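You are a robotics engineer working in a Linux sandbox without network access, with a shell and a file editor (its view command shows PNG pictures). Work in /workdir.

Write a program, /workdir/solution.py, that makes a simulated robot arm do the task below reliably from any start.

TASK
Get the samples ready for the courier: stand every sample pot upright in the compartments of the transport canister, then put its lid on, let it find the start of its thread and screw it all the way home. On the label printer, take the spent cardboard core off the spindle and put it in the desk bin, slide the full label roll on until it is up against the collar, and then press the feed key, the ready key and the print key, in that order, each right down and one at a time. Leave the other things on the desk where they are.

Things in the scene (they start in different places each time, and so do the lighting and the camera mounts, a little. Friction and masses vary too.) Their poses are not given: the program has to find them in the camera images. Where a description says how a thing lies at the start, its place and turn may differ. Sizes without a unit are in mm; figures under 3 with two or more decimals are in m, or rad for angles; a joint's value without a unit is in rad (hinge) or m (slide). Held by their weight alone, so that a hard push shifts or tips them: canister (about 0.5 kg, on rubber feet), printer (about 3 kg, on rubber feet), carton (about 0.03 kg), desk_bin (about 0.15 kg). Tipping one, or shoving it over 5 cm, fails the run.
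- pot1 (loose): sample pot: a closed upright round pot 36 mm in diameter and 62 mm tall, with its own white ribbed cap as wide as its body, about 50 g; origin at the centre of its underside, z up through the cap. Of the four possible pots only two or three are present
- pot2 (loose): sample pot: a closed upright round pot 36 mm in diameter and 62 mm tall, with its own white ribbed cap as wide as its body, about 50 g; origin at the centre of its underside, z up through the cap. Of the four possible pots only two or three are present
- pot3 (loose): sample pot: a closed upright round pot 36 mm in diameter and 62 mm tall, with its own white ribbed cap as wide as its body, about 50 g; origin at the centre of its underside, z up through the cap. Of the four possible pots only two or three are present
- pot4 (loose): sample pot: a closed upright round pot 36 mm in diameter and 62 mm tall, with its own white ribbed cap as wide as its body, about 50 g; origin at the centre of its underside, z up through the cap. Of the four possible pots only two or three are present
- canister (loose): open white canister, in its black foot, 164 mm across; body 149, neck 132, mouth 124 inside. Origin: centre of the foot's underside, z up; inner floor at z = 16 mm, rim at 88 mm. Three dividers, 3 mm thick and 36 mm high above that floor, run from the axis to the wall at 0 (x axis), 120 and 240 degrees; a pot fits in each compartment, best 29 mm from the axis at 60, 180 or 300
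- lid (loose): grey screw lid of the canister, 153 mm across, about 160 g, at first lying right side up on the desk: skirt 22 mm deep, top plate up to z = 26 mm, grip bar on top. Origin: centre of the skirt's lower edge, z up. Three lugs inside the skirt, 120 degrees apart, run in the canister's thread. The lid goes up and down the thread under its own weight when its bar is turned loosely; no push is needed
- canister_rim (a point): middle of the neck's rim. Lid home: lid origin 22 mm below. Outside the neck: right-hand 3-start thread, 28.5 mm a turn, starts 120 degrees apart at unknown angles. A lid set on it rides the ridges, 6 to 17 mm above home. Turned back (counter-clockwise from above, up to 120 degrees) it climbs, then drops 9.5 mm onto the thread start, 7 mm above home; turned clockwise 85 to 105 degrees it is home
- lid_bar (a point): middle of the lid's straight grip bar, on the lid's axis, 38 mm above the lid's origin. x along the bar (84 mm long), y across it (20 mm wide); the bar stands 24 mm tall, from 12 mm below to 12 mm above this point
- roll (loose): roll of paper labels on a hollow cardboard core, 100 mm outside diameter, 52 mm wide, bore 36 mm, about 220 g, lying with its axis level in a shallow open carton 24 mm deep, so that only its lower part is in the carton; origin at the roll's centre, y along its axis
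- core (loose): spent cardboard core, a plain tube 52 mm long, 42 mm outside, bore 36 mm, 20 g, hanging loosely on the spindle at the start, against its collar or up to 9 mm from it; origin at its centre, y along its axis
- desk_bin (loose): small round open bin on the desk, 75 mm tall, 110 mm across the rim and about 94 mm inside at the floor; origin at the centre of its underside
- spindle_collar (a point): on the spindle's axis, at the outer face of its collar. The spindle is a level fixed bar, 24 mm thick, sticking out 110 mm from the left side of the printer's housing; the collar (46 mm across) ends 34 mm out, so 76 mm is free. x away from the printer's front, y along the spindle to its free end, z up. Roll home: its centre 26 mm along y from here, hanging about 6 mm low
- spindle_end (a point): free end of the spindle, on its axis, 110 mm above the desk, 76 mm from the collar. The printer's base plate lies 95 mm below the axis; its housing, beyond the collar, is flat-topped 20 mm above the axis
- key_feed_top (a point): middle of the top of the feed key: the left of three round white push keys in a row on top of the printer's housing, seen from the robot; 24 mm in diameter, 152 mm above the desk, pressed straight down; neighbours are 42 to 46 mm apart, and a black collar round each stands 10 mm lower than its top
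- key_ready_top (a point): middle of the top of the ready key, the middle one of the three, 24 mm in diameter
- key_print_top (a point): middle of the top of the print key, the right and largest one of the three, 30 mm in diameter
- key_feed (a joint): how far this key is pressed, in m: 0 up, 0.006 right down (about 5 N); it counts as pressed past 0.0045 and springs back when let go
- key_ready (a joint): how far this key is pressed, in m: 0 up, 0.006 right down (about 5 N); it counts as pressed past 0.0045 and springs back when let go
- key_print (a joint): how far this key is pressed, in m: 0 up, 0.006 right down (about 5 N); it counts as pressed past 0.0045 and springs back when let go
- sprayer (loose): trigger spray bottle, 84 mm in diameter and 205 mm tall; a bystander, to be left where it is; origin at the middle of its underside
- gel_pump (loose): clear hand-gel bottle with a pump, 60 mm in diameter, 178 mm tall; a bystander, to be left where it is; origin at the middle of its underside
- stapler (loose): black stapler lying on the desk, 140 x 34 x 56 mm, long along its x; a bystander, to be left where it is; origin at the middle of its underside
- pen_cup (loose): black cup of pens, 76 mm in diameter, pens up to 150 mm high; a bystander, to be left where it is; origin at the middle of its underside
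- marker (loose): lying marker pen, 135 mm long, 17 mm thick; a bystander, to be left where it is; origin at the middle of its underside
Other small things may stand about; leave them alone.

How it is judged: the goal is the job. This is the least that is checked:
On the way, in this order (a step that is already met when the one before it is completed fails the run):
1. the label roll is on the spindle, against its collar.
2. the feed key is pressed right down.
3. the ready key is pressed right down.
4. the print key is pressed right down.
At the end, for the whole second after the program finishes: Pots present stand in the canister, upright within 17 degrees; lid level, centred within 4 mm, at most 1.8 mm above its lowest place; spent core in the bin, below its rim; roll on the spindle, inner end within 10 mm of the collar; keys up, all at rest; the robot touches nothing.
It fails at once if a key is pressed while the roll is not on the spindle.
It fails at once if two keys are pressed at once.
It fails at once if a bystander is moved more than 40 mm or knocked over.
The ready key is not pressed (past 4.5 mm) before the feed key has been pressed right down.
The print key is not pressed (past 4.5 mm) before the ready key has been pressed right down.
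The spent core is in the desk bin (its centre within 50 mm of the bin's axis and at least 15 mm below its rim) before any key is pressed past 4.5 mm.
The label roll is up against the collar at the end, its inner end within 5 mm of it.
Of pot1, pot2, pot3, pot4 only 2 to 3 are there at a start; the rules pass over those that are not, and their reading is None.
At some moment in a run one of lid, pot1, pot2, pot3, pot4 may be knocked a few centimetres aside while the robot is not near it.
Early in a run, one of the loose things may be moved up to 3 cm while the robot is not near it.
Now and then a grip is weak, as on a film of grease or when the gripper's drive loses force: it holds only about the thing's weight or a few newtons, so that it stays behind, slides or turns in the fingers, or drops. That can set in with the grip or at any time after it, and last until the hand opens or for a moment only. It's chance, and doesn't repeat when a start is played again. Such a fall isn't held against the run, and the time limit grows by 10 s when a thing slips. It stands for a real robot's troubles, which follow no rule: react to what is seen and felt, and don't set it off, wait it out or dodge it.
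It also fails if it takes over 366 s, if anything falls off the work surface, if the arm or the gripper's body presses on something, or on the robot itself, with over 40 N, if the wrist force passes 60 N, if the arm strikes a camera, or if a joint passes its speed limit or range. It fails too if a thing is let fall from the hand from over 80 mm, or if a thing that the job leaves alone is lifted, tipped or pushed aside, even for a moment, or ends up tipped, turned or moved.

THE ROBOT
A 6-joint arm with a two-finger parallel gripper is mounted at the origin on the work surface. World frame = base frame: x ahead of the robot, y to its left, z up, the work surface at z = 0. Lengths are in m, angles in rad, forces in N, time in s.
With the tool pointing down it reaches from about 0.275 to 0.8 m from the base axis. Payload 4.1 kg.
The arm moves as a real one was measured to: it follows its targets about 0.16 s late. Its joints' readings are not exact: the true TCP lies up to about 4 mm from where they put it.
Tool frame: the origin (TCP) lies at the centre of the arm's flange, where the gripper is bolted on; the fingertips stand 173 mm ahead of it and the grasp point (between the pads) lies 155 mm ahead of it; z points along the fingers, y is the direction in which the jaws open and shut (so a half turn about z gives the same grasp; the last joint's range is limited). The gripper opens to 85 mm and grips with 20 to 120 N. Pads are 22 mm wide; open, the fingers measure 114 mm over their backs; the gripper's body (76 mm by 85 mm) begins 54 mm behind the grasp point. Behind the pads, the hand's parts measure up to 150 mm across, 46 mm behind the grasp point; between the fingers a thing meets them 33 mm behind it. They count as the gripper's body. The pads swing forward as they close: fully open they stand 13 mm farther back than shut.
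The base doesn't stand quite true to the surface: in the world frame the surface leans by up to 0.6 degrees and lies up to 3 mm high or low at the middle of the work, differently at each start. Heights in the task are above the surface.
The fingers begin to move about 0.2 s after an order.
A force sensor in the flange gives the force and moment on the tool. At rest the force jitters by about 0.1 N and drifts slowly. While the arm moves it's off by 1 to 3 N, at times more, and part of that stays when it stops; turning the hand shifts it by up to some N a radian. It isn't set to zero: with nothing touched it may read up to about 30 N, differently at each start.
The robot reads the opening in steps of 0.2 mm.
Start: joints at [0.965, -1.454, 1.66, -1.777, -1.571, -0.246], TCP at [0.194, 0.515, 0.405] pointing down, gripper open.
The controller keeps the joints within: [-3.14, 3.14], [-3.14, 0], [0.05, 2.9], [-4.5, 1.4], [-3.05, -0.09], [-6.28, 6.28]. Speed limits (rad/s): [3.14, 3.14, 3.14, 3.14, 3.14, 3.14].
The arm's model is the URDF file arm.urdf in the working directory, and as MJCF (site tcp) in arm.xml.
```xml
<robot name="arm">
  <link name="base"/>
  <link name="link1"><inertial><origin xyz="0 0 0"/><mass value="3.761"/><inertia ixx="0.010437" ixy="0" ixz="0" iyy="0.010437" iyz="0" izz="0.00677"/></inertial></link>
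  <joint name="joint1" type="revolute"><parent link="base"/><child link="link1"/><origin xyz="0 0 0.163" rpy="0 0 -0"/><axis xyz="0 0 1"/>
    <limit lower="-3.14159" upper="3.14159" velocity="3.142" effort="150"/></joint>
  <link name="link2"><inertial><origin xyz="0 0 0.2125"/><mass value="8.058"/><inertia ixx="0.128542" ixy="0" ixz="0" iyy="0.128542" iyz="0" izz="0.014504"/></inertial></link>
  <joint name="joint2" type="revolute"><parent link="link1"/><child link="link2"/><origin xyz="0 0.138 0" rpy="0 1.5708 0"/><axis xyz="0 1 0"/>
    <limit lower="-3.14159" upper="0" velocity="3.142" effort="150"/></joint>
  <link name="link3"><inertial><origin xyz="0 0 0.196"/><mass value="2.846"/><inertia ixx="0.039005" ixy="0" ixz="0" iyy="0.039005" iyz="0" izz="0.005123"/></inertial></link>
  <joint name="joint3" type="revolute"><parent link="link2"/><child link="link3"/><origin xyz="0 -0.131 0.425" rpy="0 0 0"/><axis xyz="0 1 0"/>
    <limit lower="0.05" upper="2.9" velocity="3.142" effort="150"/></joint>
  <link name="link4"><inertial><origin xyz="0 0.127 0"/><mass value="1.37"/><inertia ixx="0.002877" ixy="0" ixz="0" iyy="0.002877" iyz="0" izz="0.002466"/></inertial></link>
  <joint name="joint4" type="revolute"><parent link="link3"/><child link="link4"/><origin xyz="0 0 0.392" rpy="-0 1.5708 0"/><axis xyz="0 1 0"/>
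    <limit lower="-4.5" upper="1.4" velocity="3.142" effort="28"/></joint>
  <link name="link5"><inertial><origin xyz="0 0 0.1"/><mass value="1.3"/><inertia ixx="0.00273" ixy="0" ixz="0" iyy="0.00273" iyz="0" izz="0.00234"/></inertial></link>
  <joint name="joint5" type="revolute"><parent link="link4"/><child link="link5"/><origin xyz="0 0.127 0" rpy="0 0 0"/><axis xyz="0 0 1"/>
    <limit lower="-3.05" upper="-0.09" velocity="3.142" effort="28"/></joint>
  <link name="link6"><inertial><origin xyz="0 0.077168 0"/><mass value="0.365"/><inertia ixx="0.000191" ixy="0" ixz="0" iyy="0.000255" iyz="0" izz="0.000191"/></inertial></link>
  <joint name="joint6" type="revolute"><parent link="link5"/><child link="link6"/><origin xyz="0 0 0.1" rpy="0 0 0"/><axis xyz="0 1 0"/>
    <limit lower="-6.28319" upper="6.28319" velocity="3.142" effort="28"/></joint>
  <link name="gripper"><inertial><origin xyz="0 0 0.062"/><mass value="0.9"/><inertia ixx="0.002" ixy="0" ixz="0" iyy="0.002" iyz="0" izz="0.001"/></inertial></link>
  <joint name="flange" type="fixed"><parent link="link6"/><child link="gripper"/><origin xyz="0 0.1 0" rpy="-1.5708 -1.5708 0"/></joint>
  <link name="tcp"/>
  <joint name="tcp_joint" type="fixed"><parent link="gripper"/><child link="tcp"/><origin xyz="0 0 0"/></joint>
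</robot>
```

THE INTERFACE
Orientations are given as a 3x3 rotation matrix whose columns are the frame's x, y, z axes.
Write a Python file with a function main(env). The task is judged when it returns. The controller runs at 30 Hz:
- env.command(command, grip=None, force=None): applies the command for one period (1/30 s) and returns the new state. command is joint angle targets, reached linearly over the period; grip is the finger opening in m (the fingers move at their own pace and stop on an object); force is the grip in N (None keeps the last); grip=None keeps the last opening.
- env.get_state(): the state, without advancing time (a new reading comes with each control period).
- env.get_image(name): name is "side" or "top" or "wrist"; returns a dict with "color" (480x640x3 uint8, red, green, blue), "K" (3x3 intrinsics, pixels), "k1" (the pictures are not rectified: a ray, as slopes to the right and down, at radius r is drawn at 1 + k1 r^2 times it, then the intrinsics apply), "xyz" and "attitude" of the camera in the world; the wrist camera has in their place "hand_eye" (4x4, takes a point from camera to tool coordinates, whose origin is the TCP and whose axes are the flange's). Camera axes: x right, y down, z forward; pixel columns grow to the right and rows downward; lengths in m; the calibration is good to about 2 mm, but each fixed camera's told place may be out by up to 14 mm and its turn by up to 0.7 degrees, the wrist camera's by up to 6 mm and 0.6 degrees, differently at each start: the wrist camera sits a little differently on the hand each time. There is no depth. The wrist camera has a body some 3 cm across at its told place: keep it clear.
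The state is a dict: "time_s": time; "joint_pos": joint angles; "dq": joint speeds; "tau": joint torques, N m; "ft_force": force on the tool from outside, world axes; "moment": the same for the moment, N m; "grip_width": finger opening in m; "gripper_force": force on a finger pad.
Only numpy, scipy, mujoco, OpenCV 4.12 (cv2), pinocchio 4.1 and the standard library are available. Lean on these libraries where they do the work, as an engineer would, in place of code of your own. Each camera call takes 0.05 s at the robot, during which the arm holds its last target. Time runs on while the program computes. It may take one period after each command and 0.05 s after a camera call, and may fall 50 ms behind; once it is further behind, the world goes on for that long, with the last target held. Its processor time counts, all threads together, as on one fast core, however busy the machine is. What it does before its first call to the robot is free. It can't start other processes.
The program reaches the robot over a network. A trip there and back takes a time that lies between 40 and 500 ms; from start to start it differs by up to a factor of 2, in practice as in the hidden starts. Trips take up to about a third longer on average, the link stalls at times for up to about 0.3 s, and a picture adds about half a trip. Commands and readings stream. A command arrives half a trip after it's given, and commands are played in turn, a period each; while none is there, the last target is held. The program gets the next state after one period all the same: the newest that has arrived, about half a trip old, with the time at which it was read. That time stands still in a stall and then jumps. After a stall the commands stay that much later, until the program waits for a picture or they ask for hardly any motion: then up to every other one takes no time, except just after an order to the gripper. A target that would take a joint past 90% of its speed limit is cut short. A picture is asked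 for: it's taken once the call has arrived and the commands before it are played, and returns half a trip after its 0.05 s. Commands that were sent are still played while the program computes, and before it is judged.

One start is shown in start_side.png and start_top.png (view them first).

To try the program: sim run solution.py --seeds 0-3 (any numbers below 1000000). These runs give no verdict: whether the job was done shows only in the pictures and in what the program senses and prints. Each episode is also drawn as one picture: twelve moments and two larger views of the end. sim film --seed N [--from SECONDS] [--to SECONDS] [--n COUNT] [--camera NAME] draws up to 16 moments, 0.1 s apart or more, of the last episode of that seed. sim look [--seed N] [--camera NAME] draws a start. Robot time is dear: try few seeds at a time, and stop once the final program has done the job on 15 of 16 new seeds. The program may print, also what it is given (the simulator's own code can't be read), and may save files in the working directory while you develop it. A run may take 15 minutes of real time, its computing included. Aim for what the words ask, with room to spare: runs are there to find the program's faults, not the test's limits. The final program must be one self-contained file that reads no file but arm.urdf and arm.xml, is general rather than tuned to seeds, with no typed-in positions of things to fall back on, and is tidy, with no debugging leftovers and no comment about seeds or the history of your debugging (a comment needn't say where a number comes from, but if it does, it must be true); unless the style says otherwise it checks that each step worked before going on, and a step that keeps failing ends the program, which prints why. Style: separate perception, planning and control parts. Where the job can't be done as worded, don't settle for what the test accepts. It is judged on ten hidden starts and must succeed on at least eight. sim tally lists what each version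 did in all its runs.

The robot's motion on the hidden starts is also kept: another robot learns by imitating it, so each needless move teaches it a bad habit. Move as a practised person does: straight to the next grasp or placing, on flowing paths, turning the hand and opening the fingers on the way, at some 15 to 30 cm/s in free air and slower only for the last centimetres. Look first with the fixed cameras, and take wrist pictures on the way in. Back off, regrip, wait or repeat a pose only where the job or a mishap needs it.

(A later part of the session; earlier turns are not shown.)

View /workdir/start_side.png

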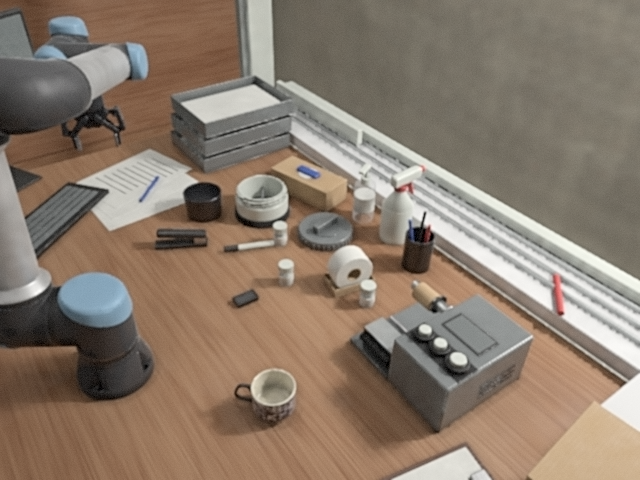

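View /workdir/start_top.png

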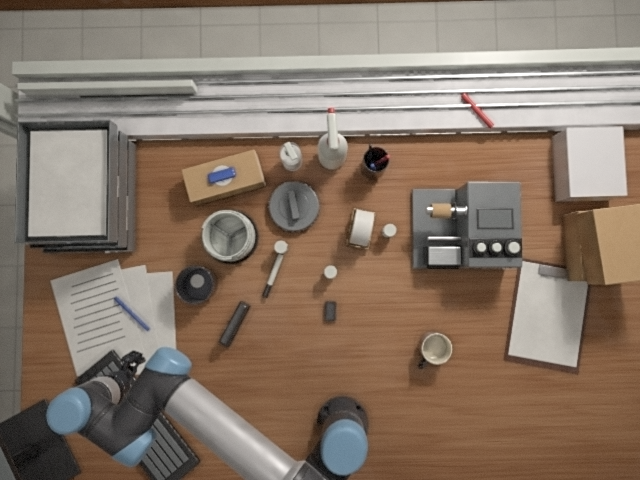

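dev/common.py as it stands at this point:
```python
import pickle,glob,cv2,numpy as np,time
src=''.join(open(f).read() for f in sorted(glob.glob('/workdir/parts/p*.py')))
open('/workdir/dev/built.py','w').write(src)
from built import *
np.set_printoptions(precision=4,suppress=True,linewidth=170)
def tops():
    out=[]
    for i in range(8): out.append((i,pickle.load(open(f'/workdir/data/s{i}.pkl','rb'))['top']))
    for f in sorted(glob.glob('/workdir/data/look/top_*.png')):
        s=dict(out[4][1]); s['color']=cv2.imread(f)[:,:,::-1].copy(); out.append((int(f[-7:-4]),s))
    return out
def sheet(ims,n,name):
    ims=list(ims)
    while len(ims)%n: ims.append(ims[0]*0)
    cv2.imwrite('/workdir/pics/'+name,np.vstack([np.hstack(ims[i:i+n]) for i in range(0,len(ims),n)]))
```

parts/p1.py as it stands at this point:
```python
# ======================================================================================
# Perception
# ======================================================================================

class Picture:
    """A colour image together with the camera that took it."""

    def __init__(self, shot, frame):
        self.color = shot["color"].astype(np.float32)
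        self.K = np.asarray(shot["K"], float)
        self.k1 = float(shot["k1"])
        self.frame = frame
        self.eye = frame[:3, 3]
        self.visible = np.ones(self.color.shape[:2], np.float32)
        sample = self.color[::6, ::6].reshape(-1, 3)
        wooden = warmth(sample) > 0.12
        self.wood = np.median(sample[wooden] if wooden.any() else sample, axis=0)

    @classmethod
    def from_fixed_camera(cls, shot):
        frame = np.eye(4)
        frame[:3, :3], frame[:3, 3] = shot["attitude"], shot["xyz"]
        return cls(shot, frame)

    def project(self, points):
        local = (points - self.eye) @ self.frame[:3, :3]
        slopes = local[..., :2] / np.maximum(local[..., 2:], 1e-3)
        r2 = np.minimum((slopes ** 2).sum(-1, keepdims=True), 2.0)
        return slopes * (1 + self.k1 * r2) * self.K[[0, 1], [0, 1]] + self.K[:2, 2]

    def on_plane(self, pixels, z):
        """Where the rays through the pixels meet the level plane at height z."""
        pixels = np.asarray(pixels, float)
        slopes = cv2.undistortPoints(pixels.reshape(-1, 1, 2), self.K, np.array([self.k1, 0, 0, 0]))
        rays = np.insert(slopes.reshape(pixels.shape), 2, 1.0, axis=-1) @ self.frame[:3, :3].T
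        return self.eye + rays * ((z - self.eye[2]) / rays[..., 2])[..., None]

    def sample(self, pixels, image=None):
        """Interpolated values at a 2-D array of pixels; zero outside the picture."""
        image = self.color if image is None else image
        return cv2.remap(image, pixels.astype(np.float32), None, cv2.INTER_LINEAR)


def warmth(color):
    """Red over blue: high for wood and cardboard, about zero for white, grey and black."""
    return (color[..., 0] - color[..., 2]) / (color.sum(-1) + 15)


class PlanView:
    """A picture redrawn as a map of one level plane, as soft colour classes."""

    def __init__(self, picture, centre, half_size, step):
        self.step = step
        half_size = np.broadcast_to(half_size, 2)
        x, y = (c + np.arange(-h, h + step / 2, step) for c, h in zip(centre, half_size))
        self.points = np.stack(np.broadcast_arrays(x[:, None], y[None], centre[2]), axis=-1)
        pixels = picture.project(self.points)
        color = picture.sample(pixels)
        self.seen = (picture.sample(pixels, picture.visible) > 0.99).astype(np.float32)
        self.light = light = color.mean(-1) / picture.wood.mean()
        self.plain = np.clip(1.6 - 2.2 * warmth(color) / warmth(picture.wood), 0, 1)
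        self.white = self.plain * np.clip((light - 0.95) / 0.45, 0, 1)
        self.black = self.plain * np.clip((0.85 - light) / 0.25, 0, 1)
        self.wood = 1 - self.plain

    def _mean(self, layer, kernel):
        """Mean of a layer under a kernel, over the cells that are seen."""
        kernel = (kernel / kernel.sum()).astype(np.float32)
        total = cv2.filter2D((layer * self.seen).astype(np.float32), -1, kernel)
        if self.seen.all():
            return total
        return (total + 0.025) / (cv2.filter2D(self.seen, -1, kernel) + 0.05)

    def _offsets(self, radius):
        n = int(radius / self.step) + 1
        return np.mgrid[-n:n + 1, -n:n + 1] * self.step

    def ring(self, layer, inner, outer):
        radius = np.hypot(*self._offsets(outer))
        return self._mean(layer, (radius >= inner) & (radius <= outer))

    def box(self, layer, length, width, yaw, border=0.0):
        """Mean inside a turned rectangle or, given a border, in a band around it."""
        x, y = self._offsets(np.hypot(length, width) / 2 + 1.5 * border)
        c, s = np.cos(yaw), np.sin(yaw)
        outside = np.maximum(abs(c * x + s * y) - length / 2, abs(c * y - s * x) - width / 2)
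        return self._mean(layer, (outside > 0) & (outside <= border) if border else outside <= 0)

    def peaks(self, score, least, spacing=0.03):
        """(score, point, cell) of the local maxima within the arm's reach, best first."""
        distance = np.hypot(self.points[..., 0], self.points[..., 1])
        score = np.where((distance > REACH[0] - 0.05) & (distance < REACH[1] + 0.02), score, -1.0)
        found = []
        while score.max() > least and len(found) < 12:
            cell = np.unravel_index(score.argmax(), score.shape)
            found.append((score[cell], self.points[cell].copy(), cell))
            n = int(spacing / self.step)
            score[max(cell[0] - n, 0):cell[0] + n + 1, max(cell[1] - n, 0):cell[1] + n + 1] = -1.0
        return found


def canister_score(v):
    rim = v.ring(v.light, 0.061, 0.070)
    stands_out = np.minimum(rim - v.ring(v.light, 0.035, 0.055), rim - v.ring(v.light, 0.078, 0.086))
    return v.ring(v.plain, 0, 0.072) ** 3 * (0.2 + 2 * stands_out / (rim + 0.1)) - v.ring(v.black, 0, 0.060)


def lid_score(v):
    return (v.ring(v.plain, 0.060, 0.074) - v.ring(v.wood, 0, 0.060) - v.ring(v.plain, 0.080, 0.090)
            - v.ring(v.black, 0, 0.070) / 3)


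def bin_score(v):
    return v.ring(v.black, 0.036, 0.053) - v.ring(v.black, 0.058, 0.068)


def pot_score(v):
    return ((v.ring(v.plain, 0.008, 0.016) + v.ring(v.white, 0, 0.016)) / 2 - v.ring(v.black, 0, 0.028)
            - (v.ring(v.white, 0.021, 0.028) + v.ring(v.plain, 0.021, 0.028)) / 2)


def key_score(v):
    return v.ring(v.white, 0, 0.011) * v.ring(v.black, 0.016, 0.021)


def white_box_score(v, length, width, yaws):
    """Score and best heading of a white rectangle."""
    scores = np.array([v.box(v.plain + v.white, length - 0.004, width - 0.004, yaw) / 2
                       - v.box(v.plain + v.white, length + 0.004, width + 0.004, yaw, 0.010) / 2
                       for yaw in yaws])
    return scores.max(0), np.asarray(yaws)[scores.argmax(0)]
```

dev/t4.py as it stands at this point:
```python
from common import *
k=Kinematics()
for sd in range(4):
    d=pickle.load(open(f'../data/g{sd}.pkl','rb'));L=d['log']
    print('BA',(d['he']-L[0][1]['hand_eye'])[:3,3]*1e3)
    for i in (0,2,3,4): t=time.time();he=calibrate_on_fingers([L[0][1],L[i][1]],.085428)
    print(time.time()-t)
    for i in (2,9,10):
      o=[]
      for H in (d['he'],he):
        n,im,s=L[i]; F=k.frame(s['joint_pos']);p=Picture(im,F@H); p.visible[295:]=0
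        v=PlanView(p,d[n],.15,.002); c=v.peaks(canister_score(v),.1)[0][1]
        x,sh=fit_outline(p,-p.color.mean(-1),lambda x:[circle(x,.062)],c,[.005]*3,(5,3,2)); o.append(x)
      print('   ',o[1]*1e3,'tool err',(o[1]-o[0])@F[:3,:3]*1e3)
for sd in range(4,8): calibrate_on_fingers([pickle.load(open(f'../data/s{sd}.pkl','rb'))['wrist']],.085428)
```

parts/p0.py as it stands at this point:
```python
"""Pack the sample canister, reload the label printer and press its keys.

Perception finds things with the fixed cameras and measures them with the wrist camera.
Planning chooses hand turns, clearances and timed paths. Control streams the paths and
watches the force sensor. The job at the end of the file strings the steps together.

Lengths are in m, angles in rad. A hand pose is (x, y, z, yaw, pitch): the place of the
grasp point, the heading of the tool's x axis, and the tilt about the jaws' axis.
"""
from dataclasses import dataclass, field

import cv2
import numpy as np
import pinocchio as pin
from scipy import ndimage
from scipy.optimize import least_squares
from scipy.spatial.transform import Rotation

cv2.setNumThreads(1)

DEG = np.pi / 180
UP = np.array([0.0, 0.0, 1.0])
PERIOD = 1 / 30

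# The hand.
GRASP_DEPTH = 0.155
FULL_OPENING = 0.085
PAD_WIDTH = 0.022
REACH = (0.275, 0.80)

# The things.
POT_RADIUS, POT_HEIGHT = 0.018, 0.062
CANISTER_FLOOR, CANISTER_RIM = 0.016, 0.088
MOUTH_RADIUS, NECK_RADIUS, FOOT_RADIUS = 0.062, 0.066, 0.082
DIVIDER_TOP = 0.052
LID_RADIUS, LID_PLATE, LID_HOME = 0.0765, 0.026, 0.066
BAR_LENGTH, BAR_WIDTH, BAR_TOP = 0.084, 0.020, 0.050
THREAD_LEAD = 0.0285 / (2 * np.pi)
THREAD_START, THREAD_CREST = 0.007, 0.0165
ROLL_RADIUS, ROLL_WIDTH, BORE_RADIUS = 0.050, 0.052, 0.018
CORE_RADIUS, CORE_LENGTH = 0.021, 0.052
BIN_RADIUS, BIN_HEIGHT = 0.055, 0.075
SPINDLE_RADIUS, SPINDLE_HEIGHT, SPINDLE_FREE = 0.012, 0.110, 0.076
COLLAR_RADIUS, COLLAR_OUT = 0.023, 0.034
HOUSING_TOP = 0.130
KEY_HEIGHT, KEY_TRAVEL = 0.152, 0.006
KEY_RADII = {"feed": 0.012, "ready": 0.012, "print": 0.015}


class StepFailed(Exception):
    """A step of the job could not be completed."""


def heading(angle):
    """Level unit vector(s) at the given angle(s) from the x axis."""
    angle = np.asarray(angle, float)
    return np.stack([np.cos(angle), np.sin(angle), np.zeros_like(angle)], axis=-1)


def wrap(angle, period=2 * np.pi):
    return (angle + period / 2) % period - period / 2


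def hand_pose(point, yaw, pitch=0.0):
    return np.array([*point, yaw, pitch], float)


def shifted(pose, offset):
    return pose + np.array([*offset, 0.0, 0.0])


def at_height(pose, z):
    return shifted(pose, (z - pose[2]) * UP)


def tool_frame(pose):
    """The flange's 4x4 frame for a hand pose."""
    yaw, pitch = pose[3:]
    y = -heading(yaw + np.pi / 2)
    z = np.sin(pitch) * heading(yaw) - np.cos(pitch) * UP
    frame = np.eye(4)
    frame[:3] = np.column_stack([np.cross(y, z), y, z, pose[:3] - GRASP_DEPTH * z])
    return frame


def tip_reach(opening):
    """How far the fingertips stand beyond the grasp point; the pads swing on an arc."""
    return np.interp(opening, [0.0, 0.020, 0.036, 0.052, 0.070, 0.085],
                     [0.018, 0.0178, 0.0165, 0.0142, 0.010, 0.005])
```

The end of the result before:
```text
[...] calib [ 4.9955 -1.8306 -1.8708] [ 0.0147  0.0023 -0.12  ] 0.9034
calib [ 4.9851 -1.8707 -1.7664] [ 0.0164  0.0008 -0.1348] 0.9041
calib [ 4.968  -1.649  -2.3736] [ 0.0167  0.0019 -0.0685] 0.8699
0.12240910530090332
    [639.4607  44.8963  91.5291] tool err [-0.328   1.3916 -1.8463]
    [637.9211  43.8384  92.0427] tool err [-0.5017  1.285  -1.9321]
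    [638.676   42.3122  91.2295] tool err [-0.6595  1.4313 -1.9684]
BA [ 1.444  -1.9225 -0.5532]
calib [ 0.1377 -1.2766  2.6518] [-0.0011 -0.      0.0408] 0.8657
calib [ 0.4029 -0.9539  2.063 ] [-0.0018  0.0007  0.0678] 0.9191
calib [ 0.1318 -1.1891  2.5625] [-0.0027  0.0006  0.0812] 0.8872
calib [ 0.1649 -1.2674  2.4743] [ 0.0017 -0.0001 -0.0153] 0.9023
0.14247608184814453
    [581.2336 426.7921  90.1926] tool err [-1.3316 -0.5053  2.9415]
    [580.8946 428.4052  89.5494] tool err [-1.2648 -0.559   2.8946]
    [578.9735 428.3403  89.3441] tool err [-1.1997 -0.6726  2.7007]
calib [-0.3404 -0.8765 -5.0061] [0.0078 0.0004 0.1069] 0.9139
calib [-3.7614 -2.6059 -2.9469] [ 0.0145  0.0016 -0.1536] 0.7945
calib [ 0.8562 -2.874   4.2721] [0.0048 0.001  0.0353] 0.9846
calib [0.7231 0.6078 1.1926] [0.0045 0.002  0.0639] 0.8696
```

```bash
cd /workdir; python - <<'E'
s=open('parts/p1.py').read()
s=s.replace('''    def project(self''','''    @property
    def grey(self):
        return self.color @ np.full(3, 1 / 3, np.float32)

    @property
    def pale(self):
        """Zero on wood, lit or shaded, and positive on white and grey things."""
        return self.color[..., 2] - self.color[..., 0] * (self.wood[2] / self.wood[0])

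    def hide(self, vertices):
        """Leave out the part of the picture that a convex body covers."""
        outline = cv2.convexHull(self.project(vertices).astype(np.int32))
        cv2.fillConvexPoly(self.visible, outline, 0)

    def shows(self, points):
        return self.sample(self.project(np.atleast_2d(points))[None], self.visible).min() > 0.99

    def project(self''')
s=s.replace('''        self.wood = 1 - self.plain
''','''        self.wood = 1 - self.plain
        smooth = cv2.GaussianBlur(color, (0, 0), 0.003 / step)
        self.card = self.wood * np.clip((yellowness(smooth) - yellowness(picture.wood) - 0.04) / 0.05, 0, 1)
        self.red = (color[..., 0] > 1.5 * color[..., 1] + 10) & (yellowness(color) < 0.15)
''')
s=s.replace('''class PlanView''','''def yellowness(color):
    """Hue between red (0) and yellow (1); cardboard is yellower than the desk."""
    return (color[..., 1] - color[..., 2]) / np.maximum(color[..., 0] - color[..., 2], 10)


class PlanView''')
open('parts/p1.py','w').write(s)
E
cat > parts/p1c.py <<'E'
@dataclass
class Thing:
    """Where a thing is: a point on it, and the heading of its axis, bar or first divider.

    The point is the middle of a pot's cap, the canister's and bin's rim, the lid's top plate
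    and a key's top; the centre of the roll and core; and the face of the spindle's collar.
    """
    point: np.ndarray
    yaw: float = 0.0
    toppled: bool = False


def apart(a, b):
    """Level distance between two points."""
    return float(np.hypot(a[0] - b[0], a[1] - b[1]))


def best_peak(view, score, least, avoid=()):
    """The best peak that keeps its distance from each (point, distance) to avoid."""
    for peak in view.peaks(score, least):
        if all(apart(peak[1], point) > distance for point, distance in avoid):
            return peak
    return None


def line_contrast(picture, layer, points, across):
    """Mean step in brightness across each of several lines, given as rows of points."""
    return (picture.sample(picture.project(points + across), layer)
            - picture.sample(picture.project(points - across), layer)).mean(1)


def divider_yaw(picture, rim):
    """Heading of one of the canister's dividers, from their edges and dark faces."""
    yaws, grey = np.arange(360) * DEG, picture.grey
    lines = rim + (DIVIDER_TOP - CANISTER_RIM) * UP + heading(yaws)[:, None] * np.linspace(0.012, 0.052, 30)[:, None]
    pixel = np.linalg.norm(rim - picture.eye) / picture.K[0, 0]
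    across = heading(yaws + np.pi / 2)[:, None]
    edges = sum(np.sqrt(abs(line_contrast(picture, grey, lines + side * max(0.0015, pixel) * across, pixel * across)))
                for side in (-1, 1))
    return yaws[ndimage.gaussian_filter1d(edges.reshape(3, 120).sum(0), 2, mode="wrap").argmax()]


def bar_yaw(picture, plate):
    """Heading of the lid's bar, from the two long edges of its top."""
    yaws, grey = np.arange(0, 180, 0.5) * DEG, picture.grey
    pixel = np.linalg.norm(plate - picture.eye) / picture.K[0, 0]
    along, across = heading(yaws)[:, None], heading(yaws + np.pi / 2)[:, None]
    edges = 0.0
    for stretch in np.split(np.linspace(-0.040, 0.040, 48), 4):
        for side in (-1, 1):
            lines = plate + (BAR_TOP - LID_PLATE) * UP + along * stretch[:, None] + side * BAR_WIDTH / 2 * across
            step = line_contrast(picture, grey, lines, -side * 1.3 * pixel * across)
            edges = edges + np.sqrt(np.maximum(step, -0.3 * step))
    return yaws[ndimage.gaussian_filter1d(edges, 2, mode="wrap").argmax()]


def square_yaw(picture, centre, half_size, near):
    """The heading, near the given one, that the straight edges around a point follow."""
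    view = PlanView(picture, centre, half_size, half_size / 70)
    slope = np.stack([ndimage.gaussian_filter(view.light, 1.5, order) for order in ((1, 0), (0, 1))])
    weight = np.minimum(np.hypot(*slope), 0.08) ** 2 * ndimage.minimum_filter(view.seen, 11)
    turn = wrap(np.arctan2(slope[1], slope[0]) - near, np.pi / 2)
    estimate = 0.0
    for window in (12, 8, 5, 5, 4, 4):
        estimate = np.average(turn, weights=weight * np.exp(-0.5 * ((turn - estimate) / (window * DEG)) ** 2) + 1e-15)
    return near + estimate


def find_keys(view, along=None):
    """Three white discs in a row, each in a black collar: feed, ready, print."""
    peaks = view.peaks(key_score(view), 0.12)
    rows = []
    for (s1, a, _), (s2, b, _), (s3, c, _) in permutations(peaks, 3):
        leftwards = np.cross(b, a - c)[2] if along is None else (a - c) @ heading(along)
        if leftwards > 0 and abs(apart(a, c) - 0.088) < 0.012 and apart(b, (a + c) / 2) < 0.007:
            rows.append((s1 + s2 + s3, [a, b, c]))
    return max(rows, key=lambda row: row[0])[1] if rows else None


def core_on_spindle_score(view, yaw):
    return (view.box(view.wood, CORE_LENGTH - 0.006, 2 * CORE_RADIUS - 0.006, yaw)
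            - view.box(view.wood, CORE_LENGTH + 0.004, 2 * CORE_RADIUS + 0.004, yaw, 0.010))


def measure_pot(picture, near, z_spread):
    """A standing pot, from the part of its cap's edge that faces away from the camera."""
    view = PlanView(picture, near, 0.10, 0.002)
    for _, point, _ in sorted(view.peaks(pot_score(view), 0.45), key=lambda peak: apart(peak[1], near)):
        away = (point - picture.eye)[:2] / max(apart(point, picture.eye), 0.03)
        cap, share = fit_outline(picture, picture.color[..., 2].copy(), lambda p: [circle(p, POT_RADIUS)], point,
                                 [0.005, 0.005, z_spread], keep=lambda p: (p - point)[:, :2] @ away > -0.011)
        log('pot',cap,share,_)  #DEV
        if share > 0.7:
            yield Thing(cap)


def measure_canister(picture, near):
    view = PlanView(picture, near, 0.14, 0.0025)
    peak = best_peak(view, np.where(np.linalg.norm(view.points - near, axis=-1) < 0.06, canister_score(view), 0), 0.15)
    if peak is None:
        return None
    rim, share = fit_outline(picture, -picture.grey, lambda p: [circle(p, MOUTH_RADIUS)], peak[1],
                             [0.005, 0.005, 0.008], (9, 5, 3, 2))
    log('canister',rim,share,peak[0])  #DEV
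    return Thing(rim, divider_yaw(picture, rim)) if share > 0.5 else None


def fit_lid(picture, plate, spread, reaches=(8, 4, 2)):
    return fit_outline(picture, picture.pale, lambda p: [circle(p - 0.001 * UP, LID_RADIUS - 0.001)],
                       plate, spread, reaches)


def measure_lid(picture, near, z_spread, avoid):
    view = PlanView(picture, near, 0.17, 0.003)
    peak = best_peak(view, np.where(np.linalg.norm(view.points - near, axis=-1) < 0.09, lid_score(view), 0), 0.45, avoid)
    if peak is None:
        return None
    plate, share = fit_lid(picture, peak[1], [0.005, 0.005, z_spread])
    log('lid',plate,share,peak[0])  #DEV
    return Thing(plate, bar_yaw(picture, plate)) if share > 0.4 else None


def measure_bin(picture, near):
    view = PlanView(picture, near, 0.12, 0.002)
    peak = best_peak(view, np.where(np.linalg.norm(view.points - near, axis=-1) < 0.06, bin_score(view), 0), 0.3)
    if peak is None:
        return None
    rim, share = fit_outline(picture, -picture.color[..., 0], lambda p: [circle(p, BIN_RADIUS - 0.001)], peak[1],
                             [0.004, 0.004, 0.001])
    log('bin',rim,share,peak[:2])  #DEV
    return Thing(rim if share > 0.4 else peak[1])


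def roll_shape(centre, yaw):
    return cylinder(centre, ROLL_RADIUS, ROLL_WIDTH, heading(yaw))


def fit_roll(picture, roll, spread, reaches=(10, 6, 3, 2)):
    found, share = fit_outline(picture, picture.color[..., 2].copy(), lambda p: [roll_shape(p[:3], p[3])],
                               [*roll.point, roll.yaw], spread, reaches, keep=lambda p: p[:, 2] > roll.point[2] - 0.015)
    log('roll',found,share)  #DEV
    return Thing(found[:3], found[3]) if share > 0.5 else None


def measure_roll(picture, near, z_spread):
    view = PlanView(picture, near + 0.02 * UP, 0.14, 0.003)
    score, yaws = white_box_score(view, ROLL_WIDTH + 0.004, 2 * ROLL_RADIUS - 0.004, np.arange(0, 180, 10) * DEG)
    peak = best_peak(view, score, 0.55)
    if peak is None:
        return None
    centre = picture.on_plane(picture.project(peak[1]), near[2] + 0.01) - 0.01 * UP
    return fit_roll(picture, Thing(centre, yaws[peak[2]]), [0.01, 0.01, z_spread, 0.2])


def measure_spindle(picture, core):
    """The core on the spindle, and then the collar, from the edges that cross the spindle's axis."""
    yaw = square_yaw(picture, core.point - 0.04 * heading(core.yaw), 0.10, core.yaw)
    axis = heading(yaw)
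    view = PlanView(picture, core.point, 0.09, 0.002)
    peak = best_peak(view, core_on_spindle_score(view, yaw), 0.4)
    if peak is None:
        return None
    centre, share = fit_outline(picture, picture.color[..., 0] - picture.color[..., 2],
                                lambda p: [cylinder(p, CORE_RADIUS, CORE_LENGTH, axis)], peak[1], [0.005, 0.005, 0.0005])
    if share < 0.4:
        return None
    gaps = np.arange(-0.002, 0.0125, 0.0005)
    collars = centre + (BORE_RADIUS - SPINDLE_RADIUS) * UP - (CORE_LENGTH / 2 + gaps[:, None]) * axis
    grey, edges = picture.grey, 0.0
    for radius, out in ((SPINDLE_RADIUS - 0.001, SPINDLE_FREE), (COLLAR_RADIUS, 0.0), (COLLAR_RADIUS, -0.003)):
        ring = circle(out * axis, radius, axis, 96)
        for arc in np.array_split(ring[ring[:, 2] > 0.5 * radius], 4):
            edges = edges + np.sqrt(abs(line_contrast(picture, grey, collars[:, None] + arc, 0.0007 * axis)))
    log('core',centre,share,yaw/DEG,'gap',gaps[ndimage.gaussian_filter1d(edges, 1).argmax()],edges.round().astype(int))  #DEV
    return Thing(centre, yaw), Thing(collars[ndimage.gaussian_filter1d(edges, 1).argmax()], yaw)


def measure_keys(picture, near, along):
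    keys = find_keys(PlanView(picture, near, 0.10, 0.0015), along)
    if keys is None:
        return None

    def shape(p):
        return [circle(np.r_[xy, p[6]], radius - 0.0005) for xy, radius in zip(p[:6].reshape(3, 2), KEY_RADII.values())]

    found, share = fit_outline(picture, picture.grey, shape, np.r_[np.ravel([key[:2] for key in keys]), near[2]],
                               [0.004] * 6 + [0.0001], (6, 3, 2))
    log('keys',found,share)  #DEV
    return [np.r_[xy, found[6]] for xy in found[:6].reshape(3, 2)]


class Survey:
    """Rough places of things, from one picture of the top camera."""

    STEP = 0.003

    def __init__(self, picture):
        self.picture = picture

    def view(self, z):
        return PlanView(self.picture, (0.52, 0.0, z), (0.39, 0.66), self.STEP)

    def _single(self, score, z, least, avoid=()):
        view = self.view(z)
        peak = best_peak(view, score(view), least, avoid)
        return None if peak is None else peak[1]

    def canister(self):
        rim = self._single(canister_score, CANISTER_RIM, 0.3)
        if rim is None:
            return None
        rim, _ = fit_outline(self.picture, -self.picture.grey, lambda p: [circle(p, MOUTH_RADIUS)], rim,
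                             [0.003, 0.003, 0.0001], (2, 2))
        return Thing(rim, divider_yaw(self.picture, rim))

    def lid(self, avoid):
        plate = self._single(lid_score, LID_PLATE, 0.5, avoid)
        if plate is None:
            return None
        plate, _ = fit_lid(self.picture, plate, [0.003, 0.003, 0.0001], (2, 2))
        return Thing(plate, bar_yaw(self.picture, plate))

    def bin(self, avoid):
        rim = self._single(bin_score, BIN_HEIGHT, 0.3, avoid)
        return None if rim is None else Thing(rim)

    def keys(self):
        return find_keys(self.view(KEY_HEIGHT))

    def core(self, keys):
        """The spindle is behind the keys and to their left, and points the way of their row."""
        row = keys[0] - keys[2]
        yaw = square_yaw(self.picture, keys[0], 0.15, np.arctan2(row[1], row[0]))
        near = keys[0] + 0.10 * (heading(yaw) + heading(yaw - np.pi / 2))
        view = PlanView(self.picture, [*near[:2], SPINDLE_HEIGHT - BORE_RADIUS + SPINDLE_RADIUS], 0.10, 0.002)
        peak = best_peak(view, core_on_spindle_score(view, yaw), 0.4)
        return None if peak is None else Thing(peak[1], yaw)

    def roll(self, avoid):
        view = PlanView(self.picture, (0.52, 0.0, ROLL_RADIUS + 0.003), (0.39, 0.66), 0.005)
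        score, yaws = white_box_score(view, ROLL_WIDTH, 2 * ROLL_RADIUS, np.arange(0, 180, 10) * DEG)
        peak = best_peak(view, score, 0.65, avoid)
        return None if peak is None else Thing(peak[1], yaws[peak[2]])

    def pots(self, avoid):
        """Standing pots: white discs whose edge shows nearly all the way round."""
        view, pots = self.view(POT_HEIGHT), []
        blue = self.picture.color[..., 2].copy()
        for score, cap, _ in view.peaks(pot_score(view), 0.5):
            inner, outer = (self.picture.sample(self.picture.project(circle(cap, radius))[None], blue)
                            for radius in (POT_RADIUS - 0.006, POT_RADIUS + 0.006))
            roundness = (outer < 0.8 * inner).mean()
            if score + roundness > 1.4 and all(apart(cap, point) > distance for point, distance in avoid):
                pots.append(Thing(cap))
            self.dbg=getattr(self,'dbg','')+' %.2f/%.2f'%(score,roundness)*int(score+roundness>1.1)  #DEV
        return pots


E
sed -i 's/^from dataclasses import dataclass, field/from dataclasses import dataclass\nfrom itertools import permutations/' parts/p0.py
cat > dev/t5.py <<'E'
from common import *
ims=[]
def ln(im,p,P,c=(0,255,0),S=1,o=(0,0),closed=False): cv2.polylines(im,[(((p.project(np.array(P))+.5-o)*S-.5)*16).astype('i4')],closed,c,1,cv2.LINE_AA,4)
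for i,s in tops():
    t=time.time();p=Picture.from_fixed_camera(s); S=Survey(p)
    can=S.canister(); av=[(can.point,.1)]; lid=S.lid(av); keys=S.keys(); core=S.core(keys); b=S.bin(av+[(keys[1],.15)]); roll=S.roll(av+[(lid.point,.08)]); pots=S.pots(av+[(b.point,.06),(keys[1],.1)])
    d=core.point-keys[0]
    print(i,len(pots),S.dbg,'core rel %.0f %.0f yaw %.1f'%(d@heading(core.yaw)*1e3,d@heading(core.yaw-np.pi/2)*1e3,core.yaw/DEG),b.point[:2],'%.2f'%(time.time()-t))
    for th,n in ((can,3),(lid,2)):
        o=p.project(th.point).astype(int)-34; im=cv2.resize(s['color'][o[1]:o[1]+68,o[0]:o[0]+68,::-1],None,fx=2.5,fy=2.5,interpolation=cv2.INTER_CUBIC)
        for j in range(n): h=heading(th.yaw+j*2*np.pi/n); c=np.r_[th.point[:2],.05]; ln(im,p,[c+.05*h,c+.08*h],(0,0,255),2.5,o)
        ims.append(im)
sheet(ims,12,'a.png')
k=Kinematics(); ims=[]
for sd in range(4):
    d=pickle.load(open(f'../data/g{sd}.pkl','rb'));L=d['log']; he=calibrate_on_fingers([L[0][1],L[2][1]],.085428)
    S=Survey(Picture.from_fixed_camera(d['top'])); core=S.core(S.keys())
    for i,(n,im,s) in enumerate(L):
        p=Picture(im,k.frame(s['joint_pos'])@he); p.visible[290:]=0; I=im['color'][:,:,::-1].copy()
        if n=='bin': measure_bin(p,d['bin'])
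        if n=='can': print(measure_canister(p,d['can']).yaw/DEG)
        if n=='pot': next(measure_pot(p,d['pots'][i-3],.004))
        if n=='lid': print(measure_lid(p,d['lid'],.004,[]).yaw/DEG)
        if n=='roll': measure_roll(p,d['roll']-.018*UP,.004)
        if n=='key': measure_keys(p,d['key'],np.pi/2)
        if n=='sp':
            c,sp=measure_spindle(p,core); ax=heading(sp.yaw); print('collar',sp.point)
            o=p.project(c.point).astype(int)-100; I=cv2.resize(I[o[1]:o[1]+200,o[0]:o[0]+200],None,fx=2,fy=2)
            ln(I,p,circle(sp.point,.023,ax),S=2,o=o); ln(I,p,circle(sp.point+.076*ax,.012,ax),S=2,o=o); ims.append(I)
sheet(ims,4,'b.png')
E
cd dev; python t5.py
```

View /workdir/pics/a.png

```text
0 2  0.96/1.00 0.95/1.00 core rel 90 104 yaw 91.6 [0.52  0.255] 0.75
1 2  0.95/1.00 0.88/1.00 core rel 90 102 yaw 90.0 [0.46  0.276] 0.70
2 2  0.92/1.00 0.87/1.00 core rel 90 103 yaw 85.2 [0.31  0.312] 0.64
3 3  0.96/1.00 0.90/1.00 0.74/0.83 0.52/0.65 core rel 90 106 yaw 88.2 [0.388 0.363] 0.68
4 3  0.98/1.00 0.90/1.00 0.88/1.00 core rel 86 102 yaw 89.3 [0.343 0.357] 0.81
5 2  0.90/1.00 0.88/1.00 core rel 94 100 yaw 92.0 [0.409 0.264] 0.70
6 2  0.97/1.00 0.86/1.00 core rel 90 104 yaw 91.4 [0.427 0.282] 0.68
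7 3  0.95/1.00 0.95/1.00 0.93/1.00 core rel 88 106 yaw 90.4 [0.445 0.426] 0.79
100 3  0.94/1.00 0.94/1.00 0.94/1.00 core rel 88 103 yaw 93.2 [0.361 0.426] 0.80
101 2  0.94/1.00 0.87/1.00 core rel 92 105 yaw 85.6 [0.496 0.39 ] 0.75
102 2  0.98/1.00 0.95/1.00 core rel 94 104 yaw 91.6 [0.379 0.411] 0.69
103 2  0.97/1.00 0.88/1.00 0.51/0.62 core rel 98 104 yaw 92.0 [0.406 0.435] 0.65
104 3  0.96/1.00 0.92/1.00 0.84/1.00 core rel 88 103 yaw 93.4 [0.313 0.327] 0.79
105 3  0.94/1.00 0.92/1.00 0.92/1.00 core rel 90 106 yaw 87.7 [0.292 0.348] 0.70
106 3  0.96/1.00 0.86/1.00 0.67/0.83 core rel 90 104 yaw 90.6 [0.415 0.366] 0.84
107 3  0.97/1.00 0.91/1.00 0.85/1.00 core rel 86 103 yaw 84.9 [0.505 0.258] 0.91
108 3  0.93/1.00 0.83/1.00 0.74/0.83 core rel 88 103 yaw 92.8 [0.328 0.294] 0.59
109 3  0.91/1.00 0.89/1.00 0.75/1.00 core rel 88 101 yaw 85.8 [0.379 0.459] 0.65
110 3  0.96/1.00 0.95/1.00 0.93/1.00 core rel 88 104 yaw 88.0 [0.397 0.453] 0.59
111 2  0.93/1.00 0.90/1.00 core rel 94 103 yaw 96.3 [0.397 0.243] 0.71
112 3  0.96/1.00 0.96/1.00 0.93/1.00 core rel 96 106 yaw 91.6 [0.352 0.384] 0.77
113 2  0.98/1.00 0.94/1.00 0.52/0.69 core rel 90 103 yaw 92.9 [0.328 0.348] 0.72
114 3  0.94/1.00 0.94/1.00 0.83/1.00 core rel 89 107 yaw 95.8 [0.355 0.27 ] 0.58
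115 3  0.96/1.00 0.92/1.00 0.90/1.00 core rel 94 106 yaw 87.1 [0.358 0.318] 0.43
116 3  0.92/1.00 0.90/1.00 0.82/0.92 core rel 91 109 yaw 98.3 [0.484 0.279] 0.39
117 3  0.97/1.00 0.94/1.00 0.85/1.00 0.53/0.67 core rel 94 104 yaw 89.1 [0.403 0.204] 0.42
118 2  0.95/1.00 0.93/1.00 core rel 94 106 yaw 88.6 [0.376 0.273] 0.42
119 3  0.91/1.00 0.88/1.00 0.82/1.00 core rel 95 108 yaw 85.6 [0.406 0.435] 0.62
120 2  0.93/1.00 0.79/1.00 core rel 90 103 yaw 84.7 [0.304 0.378] 0.59
121 3  0.92/1.00 0.89/1.00 0.80/1.00 core rel 92 106 yaw 92.6 [0.313 0.402] 0.42
122 3  0.94/1.00 0.87/1.00 0.84/1.00 core rel 84 102 yaw 96.2 [0.397 0.435] 0.41
123 2  0.91/1.00 0.88/1.00 core rel 90 101 yaw 95.5 [0.334 0.336] 0.54
124 3  0.92/1.00 0.90/1.00 0.85/1.00 core rel 96 106 yaw 94.4 [0.322 0.324] 0.53
125 3  0.98/1.00 0.89/1.00 0.84/1.00 core rel 95 107 yaw 97.2 [0.406 0.219] 0.47
126 3  0.97/1.00 0.95/1.00 0.94/1.00 0.57/0.79 core rel 88 105 yaw 94.9 [0.382 0.408] 0.43
127 3  0.92/1.00 0.91/1.00 0.90/1.00 core rel 88 105 yaw 86.5 [0.304 0.333] 0.45
128 3  0.98/1.00 0.94/1.00 0.92/1.00 core rel 85 104 yaw 96.1 [0.382 0.324] 0.42
129 3  0.98/1.00 0.95/1.00 0.72/0.83 core rel 86 106 yaw 90.3 [0.394 0.291] 0.46
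130 3  0.96/1.00 0.94/1.00 0.90/1.00 0.52/0.73 core rel 88 103 yaw 84.6 [0.397 0.42 ] 0.44
131 4  0.92/1.00 0.90/1.00 0.78/1.00 0.69/0.85 core rel 89 107 yaw 83.8 [0.445 0.252] 0.44
132 3  0.97/1.00 0.97/1.00 0.96/1.00 core rel 96 103 yaw 97.6 [0.367 0.39 ] 0.51
133 2  0.98/1.00 0.83/1.00 core rel 90 105 yaw 94.3 [0.382 0.405] 0.50
134 3  0.98/1.00 0.95/1.00 0.88/1.00 core rel 88 105 yaw 94.9 [0.37  0.357] 0.51
135 3  0.94/1.00 0.92/1.00 0.80/1.00 core rel 88 103 yaw 95.0 [0.37  0.255] 0.55
calib [ 3.7826 -2.8411  1.8723] [-0.0024 -0.0006  0.0852] 0.9853
bin [0.5142 0.2502 0.0749] 0.7032 (np.float32(0.9272491), array([0.513, 0.251, 0.075]))
canister [ 0.664  -0.0294  0.0931] 0.8958 0.6178
65.0
pot [0.44   0.0518 0.0638] 1.0 (np.int64(48), np.int64(48))
pot [0.4745 0.1111 0.0644] 0.9455 (np.int64(47), np.int64(48))
lid [0.5169 0.4114 0.0258] 0.9125 0.8896
81.0
lid [0.5125 0.4126 0.0317] 0.8208 0.8911
79.0
lid [0.513  0.4148 0.0317] 0.7569 0.8959
80.0
lid [0.5168 0.4154 0.026 ] 0.8417 0.8899
80.5
canister [ 0.6643 -0.0278  0.0932] 0.8545 0.6303
65.0
canister [ 0.6624 -0.0266  0.0929] 1.0 0.6155
66.0
roll [ 0.4772 -0.0371  0.0577  1.5028] 0.898
core [ 0.6271 -0.2837  0.1039] 0.7929 91.6848 gap 0.005 [24 22 31 36 34 30 38 44 49 43 39 40 48 65 77 73 55 36 24 30 40 42 38 26 22 21 20 18 20]
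collar [ 0.628  -0.3146  0.1099]
keys [ 0.5256 -0.3824  0.5273 -0.4248  0.5284 -0.4709  0.152 ] 0.8814
core [ 0.6244 -0.283   0.1039] 0.9853 91.8453 gap 0.005 [21 27 30 26 29 29 27 34 35 33 35 40 52 68 74 67 50 33 26 34 42 42 35 25 18 18 20 19 18]
collar [ 0.6254 -0.314   0.1099]
core [ 0.6246 -0.2917  0.104 ] 0.5839 91.358 gap -0.001 [45 57 59 54 43 26 27 35 38 36 31 23 15 13 16 17 17 18 17 16 16 18 18 16 17 17 16 16 17]
collar [ 0.6252 -0.3167  0.11  ]
roll [ 0.4751 -0.0368  0.0565  1.4946] 0.9448
calib [3.5142 3.1224 0.1273] [ 0.0024 -0.0001 -0.0027] 0.9716
bin [0.4728 0.2589 0.0757] 0.7864 (np.float32(0.83613545), array([0.474, 0.256, 0.075]))
canister [0.5116 0.4197 0.0912] 0.9167 0.6281
41.0
pot [0.5212 0.122  0.0639] 0.9434 (np.int64(57), np.int64(41))
pot [0.6234 0.2425 0.0621] 0.9815 (np.int64(58), np.int64(42))
lid [0.6759 0.117  0.0206] 0.8894 0.8895
155.0
lid [0.6738 0.1161 0.0222] 0.9444 0.887
156.0
lid [0.6731 0.1195 0.0265] 0.6542 0.8969
155.0
lid [0.6734 0.12   0.0267] 0.8458 0.9031
155.5
canister [0.5112 0.42   0.0913] 0.9917 0.6135
42.0
canister [0.5108 0.42   0.0915] 1.0 0.648
41.0
roll [0.5304 0.031  0.0525 1.9165] 0.995
core [ 0.516  -0.1297  0.1039] 0.8881 89.6003 gap 0.002 [33 33 30 31 26 17 31 45 51 47 38 37 33 30 29 25 21 27 24 17 13 15 15 17 16 16 15 14 14]
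collar [ 0.5158 -0.1577  0.1099]
keys [ 0.4112 -0.2219  0.4111 -0.2643  0.411  -0.3112  0.152 ] 0.8522
core [ 0.5149 -0.13    0.104 ] 0.971 89.7463 gap -0.001 [35 38 40 37 35 32 31 33 35 34 37 35 30 29 24 22 23 26 25 21 15 15 18 22 20 18 18 15 16]
collar [ 0.5148 -0.155   0.11  ]
core [ 0.5154 -0.1313  0.104 ] 0.8191 89.3821 gap 0.0025 [21 30 34 34 30 28 31 42 50 54 50 45 37 37 32 26 23 21 19 17 14 11 12 11 14 15 13 10 12]
collar [ 0.5151 -0.1598  0.11  ]
roll [0.5293 0.0297 0.0522 1.9135] 0.9855
calib [ 4.9955 -1.8306 -1.8708] [ 0.0147  0.0023 -0.12  ] 0.9034
bin [0.3039 0.3109 0.075 ] 0.682 (np.float32(0.9314855), array([0.305, 0.312, 0.075]))
canister [0.6419 0.044  0.0859] 0.5458 0.6589
94.0
pot [ 0.619  -0.0973  0.0621] 1.0 (np.int64(44), np.int64(48))
pot [0.6208 0.2846 0.064 ] 0.9434 (np.int64(46), np.int64(49))
lid [0.4757 0.288  0.0295] 0.8583 0.897
3.5
lid [0.4775 0.2861 0.0291] 0.8667 0.8997
3.5
lid [0.4757 0.2848 0.0294] 0.8486 0.9062
3.5
lid [0.474  0.2865 0.0298] 0.8792 0.9098
4.0
canister [0.6381 0.0438 0.0916] 0.9625 0.6176
93.0
canister [0.6387 0.0424 0.0908] 1.0 0.6184
92.0
roll [ 0.5025 -0.0336  0.0555  1.6472] 0.9225
core [ 0.5971 -0.3349  0.1038] 0.7071 84.5989 gap 0.006 [20 17 21 24 32 33 29 28 31 31 32 31 29 38 53 67 70 62 45 34 35 39 39 33 26 21 21 20 20]
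collar [ 0.594  -0.3668  0.1098]
keys [ 0.4859 -0.4233  0.4824 -0.465   0.4783 -0.5103  0.152 ] 0.8596
core [ 0.5979 -0.3361  0.1038] 0.9185 84.9961 gap 0.0055 [36 37 37 37 36 33 34 39 43 45 39 32 26 40 56 64 62 53 40 31 32 37 37 33 27 20 19 22 20]
collar [ 0.5951 -0.3675  0.1098]
core [ 0.5989 -0.3442  0.1039] 0.596 85.1634 gap -0.002 [46 31 29 30 33 31 27 18 16 16 17 16 17 17 16 14 14 15 14 13 13 12 13 14 15 17 19 21 20]
collar [ 0.5969 -0.3681  0.1099]
roll [ 0.5051 -0.0325  0.0546  1.6434] 0.9504
calib [ 0.4029 -0.9539  2.063 ] [-0.0018  0.0007  0.0678] 0.9191
bin [0.3901 0.3732 0.0742] 0.5381 (np.float32(0.8948424), array([0.391, 0.375, 0.075]))
canister [0.5841 0.4262 0.0838] 0.5083 0.6293
24.0
pot [ 0.4186 -0.0378  0.0622] 0.9808 (np.int64(51), np.int64(55))
pot [0.5039 0.2724 0.0631] 1.0 (np.int64(52), np.int64(56))
lid [0.6974 0.11   0.0228] 0.8708 0.8732
74.5
lid [0.6942 0.1097 0.0272] 0.775 0.8934
71.5
lid [0.6938 0.1111 0.0265] 0.7667 0.9036
73.0
lid [0.6965 0.1128 0.0232] 0.8452 0.8727
69.5
canister [0.5806 0.4281 0.09  ] 0.8158 0.6453
28.0
canister [0.5793 0.4281 0.0898] 0.9955 0.6256
31.0
roll [0.5385 0.0025 0.0527 1.419 ] 0.922
core [ 0.6346 -0.2423  0.104 ] 0.4857 87.4205 gap 0.0035 [36 34 36 43 50 46 47 38 43 61 76 77 65 48 37 34 39 40 35 28 20 17 15 14 16 16 15 13 12]
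collar [ 0.6333 -0.2718  0.11  ]
keys [ 0.5234 -0.3317  0.5249 -0.3745  0.5228 -0.4201  0.152 ] 0.875
core [ 0.6341 -0.242   0.1038] 0.6304 87.3585 gap 0.004 [31 30 35 37 39 38 33 30 28 40 56 68 71 61 46 37 36 36 40 34 26 17 15 12 16 18 17 16 13]
collar [ 0.6327 -0.2719  0.1098]
core [ 0.6343 -0.2482  0.1039] 0.413 86.8444 gap -0.002 [53 59 51 42 32 31 31 35 30 22 12 13 12 15 16 17 17 16 16 15 15 15 16 16 14 15 16 14 14]
collar [ 0.633  -0.2722  0.1099]
roll [0.5379 0.0027 0.0518 1.4075] 0.9716
```

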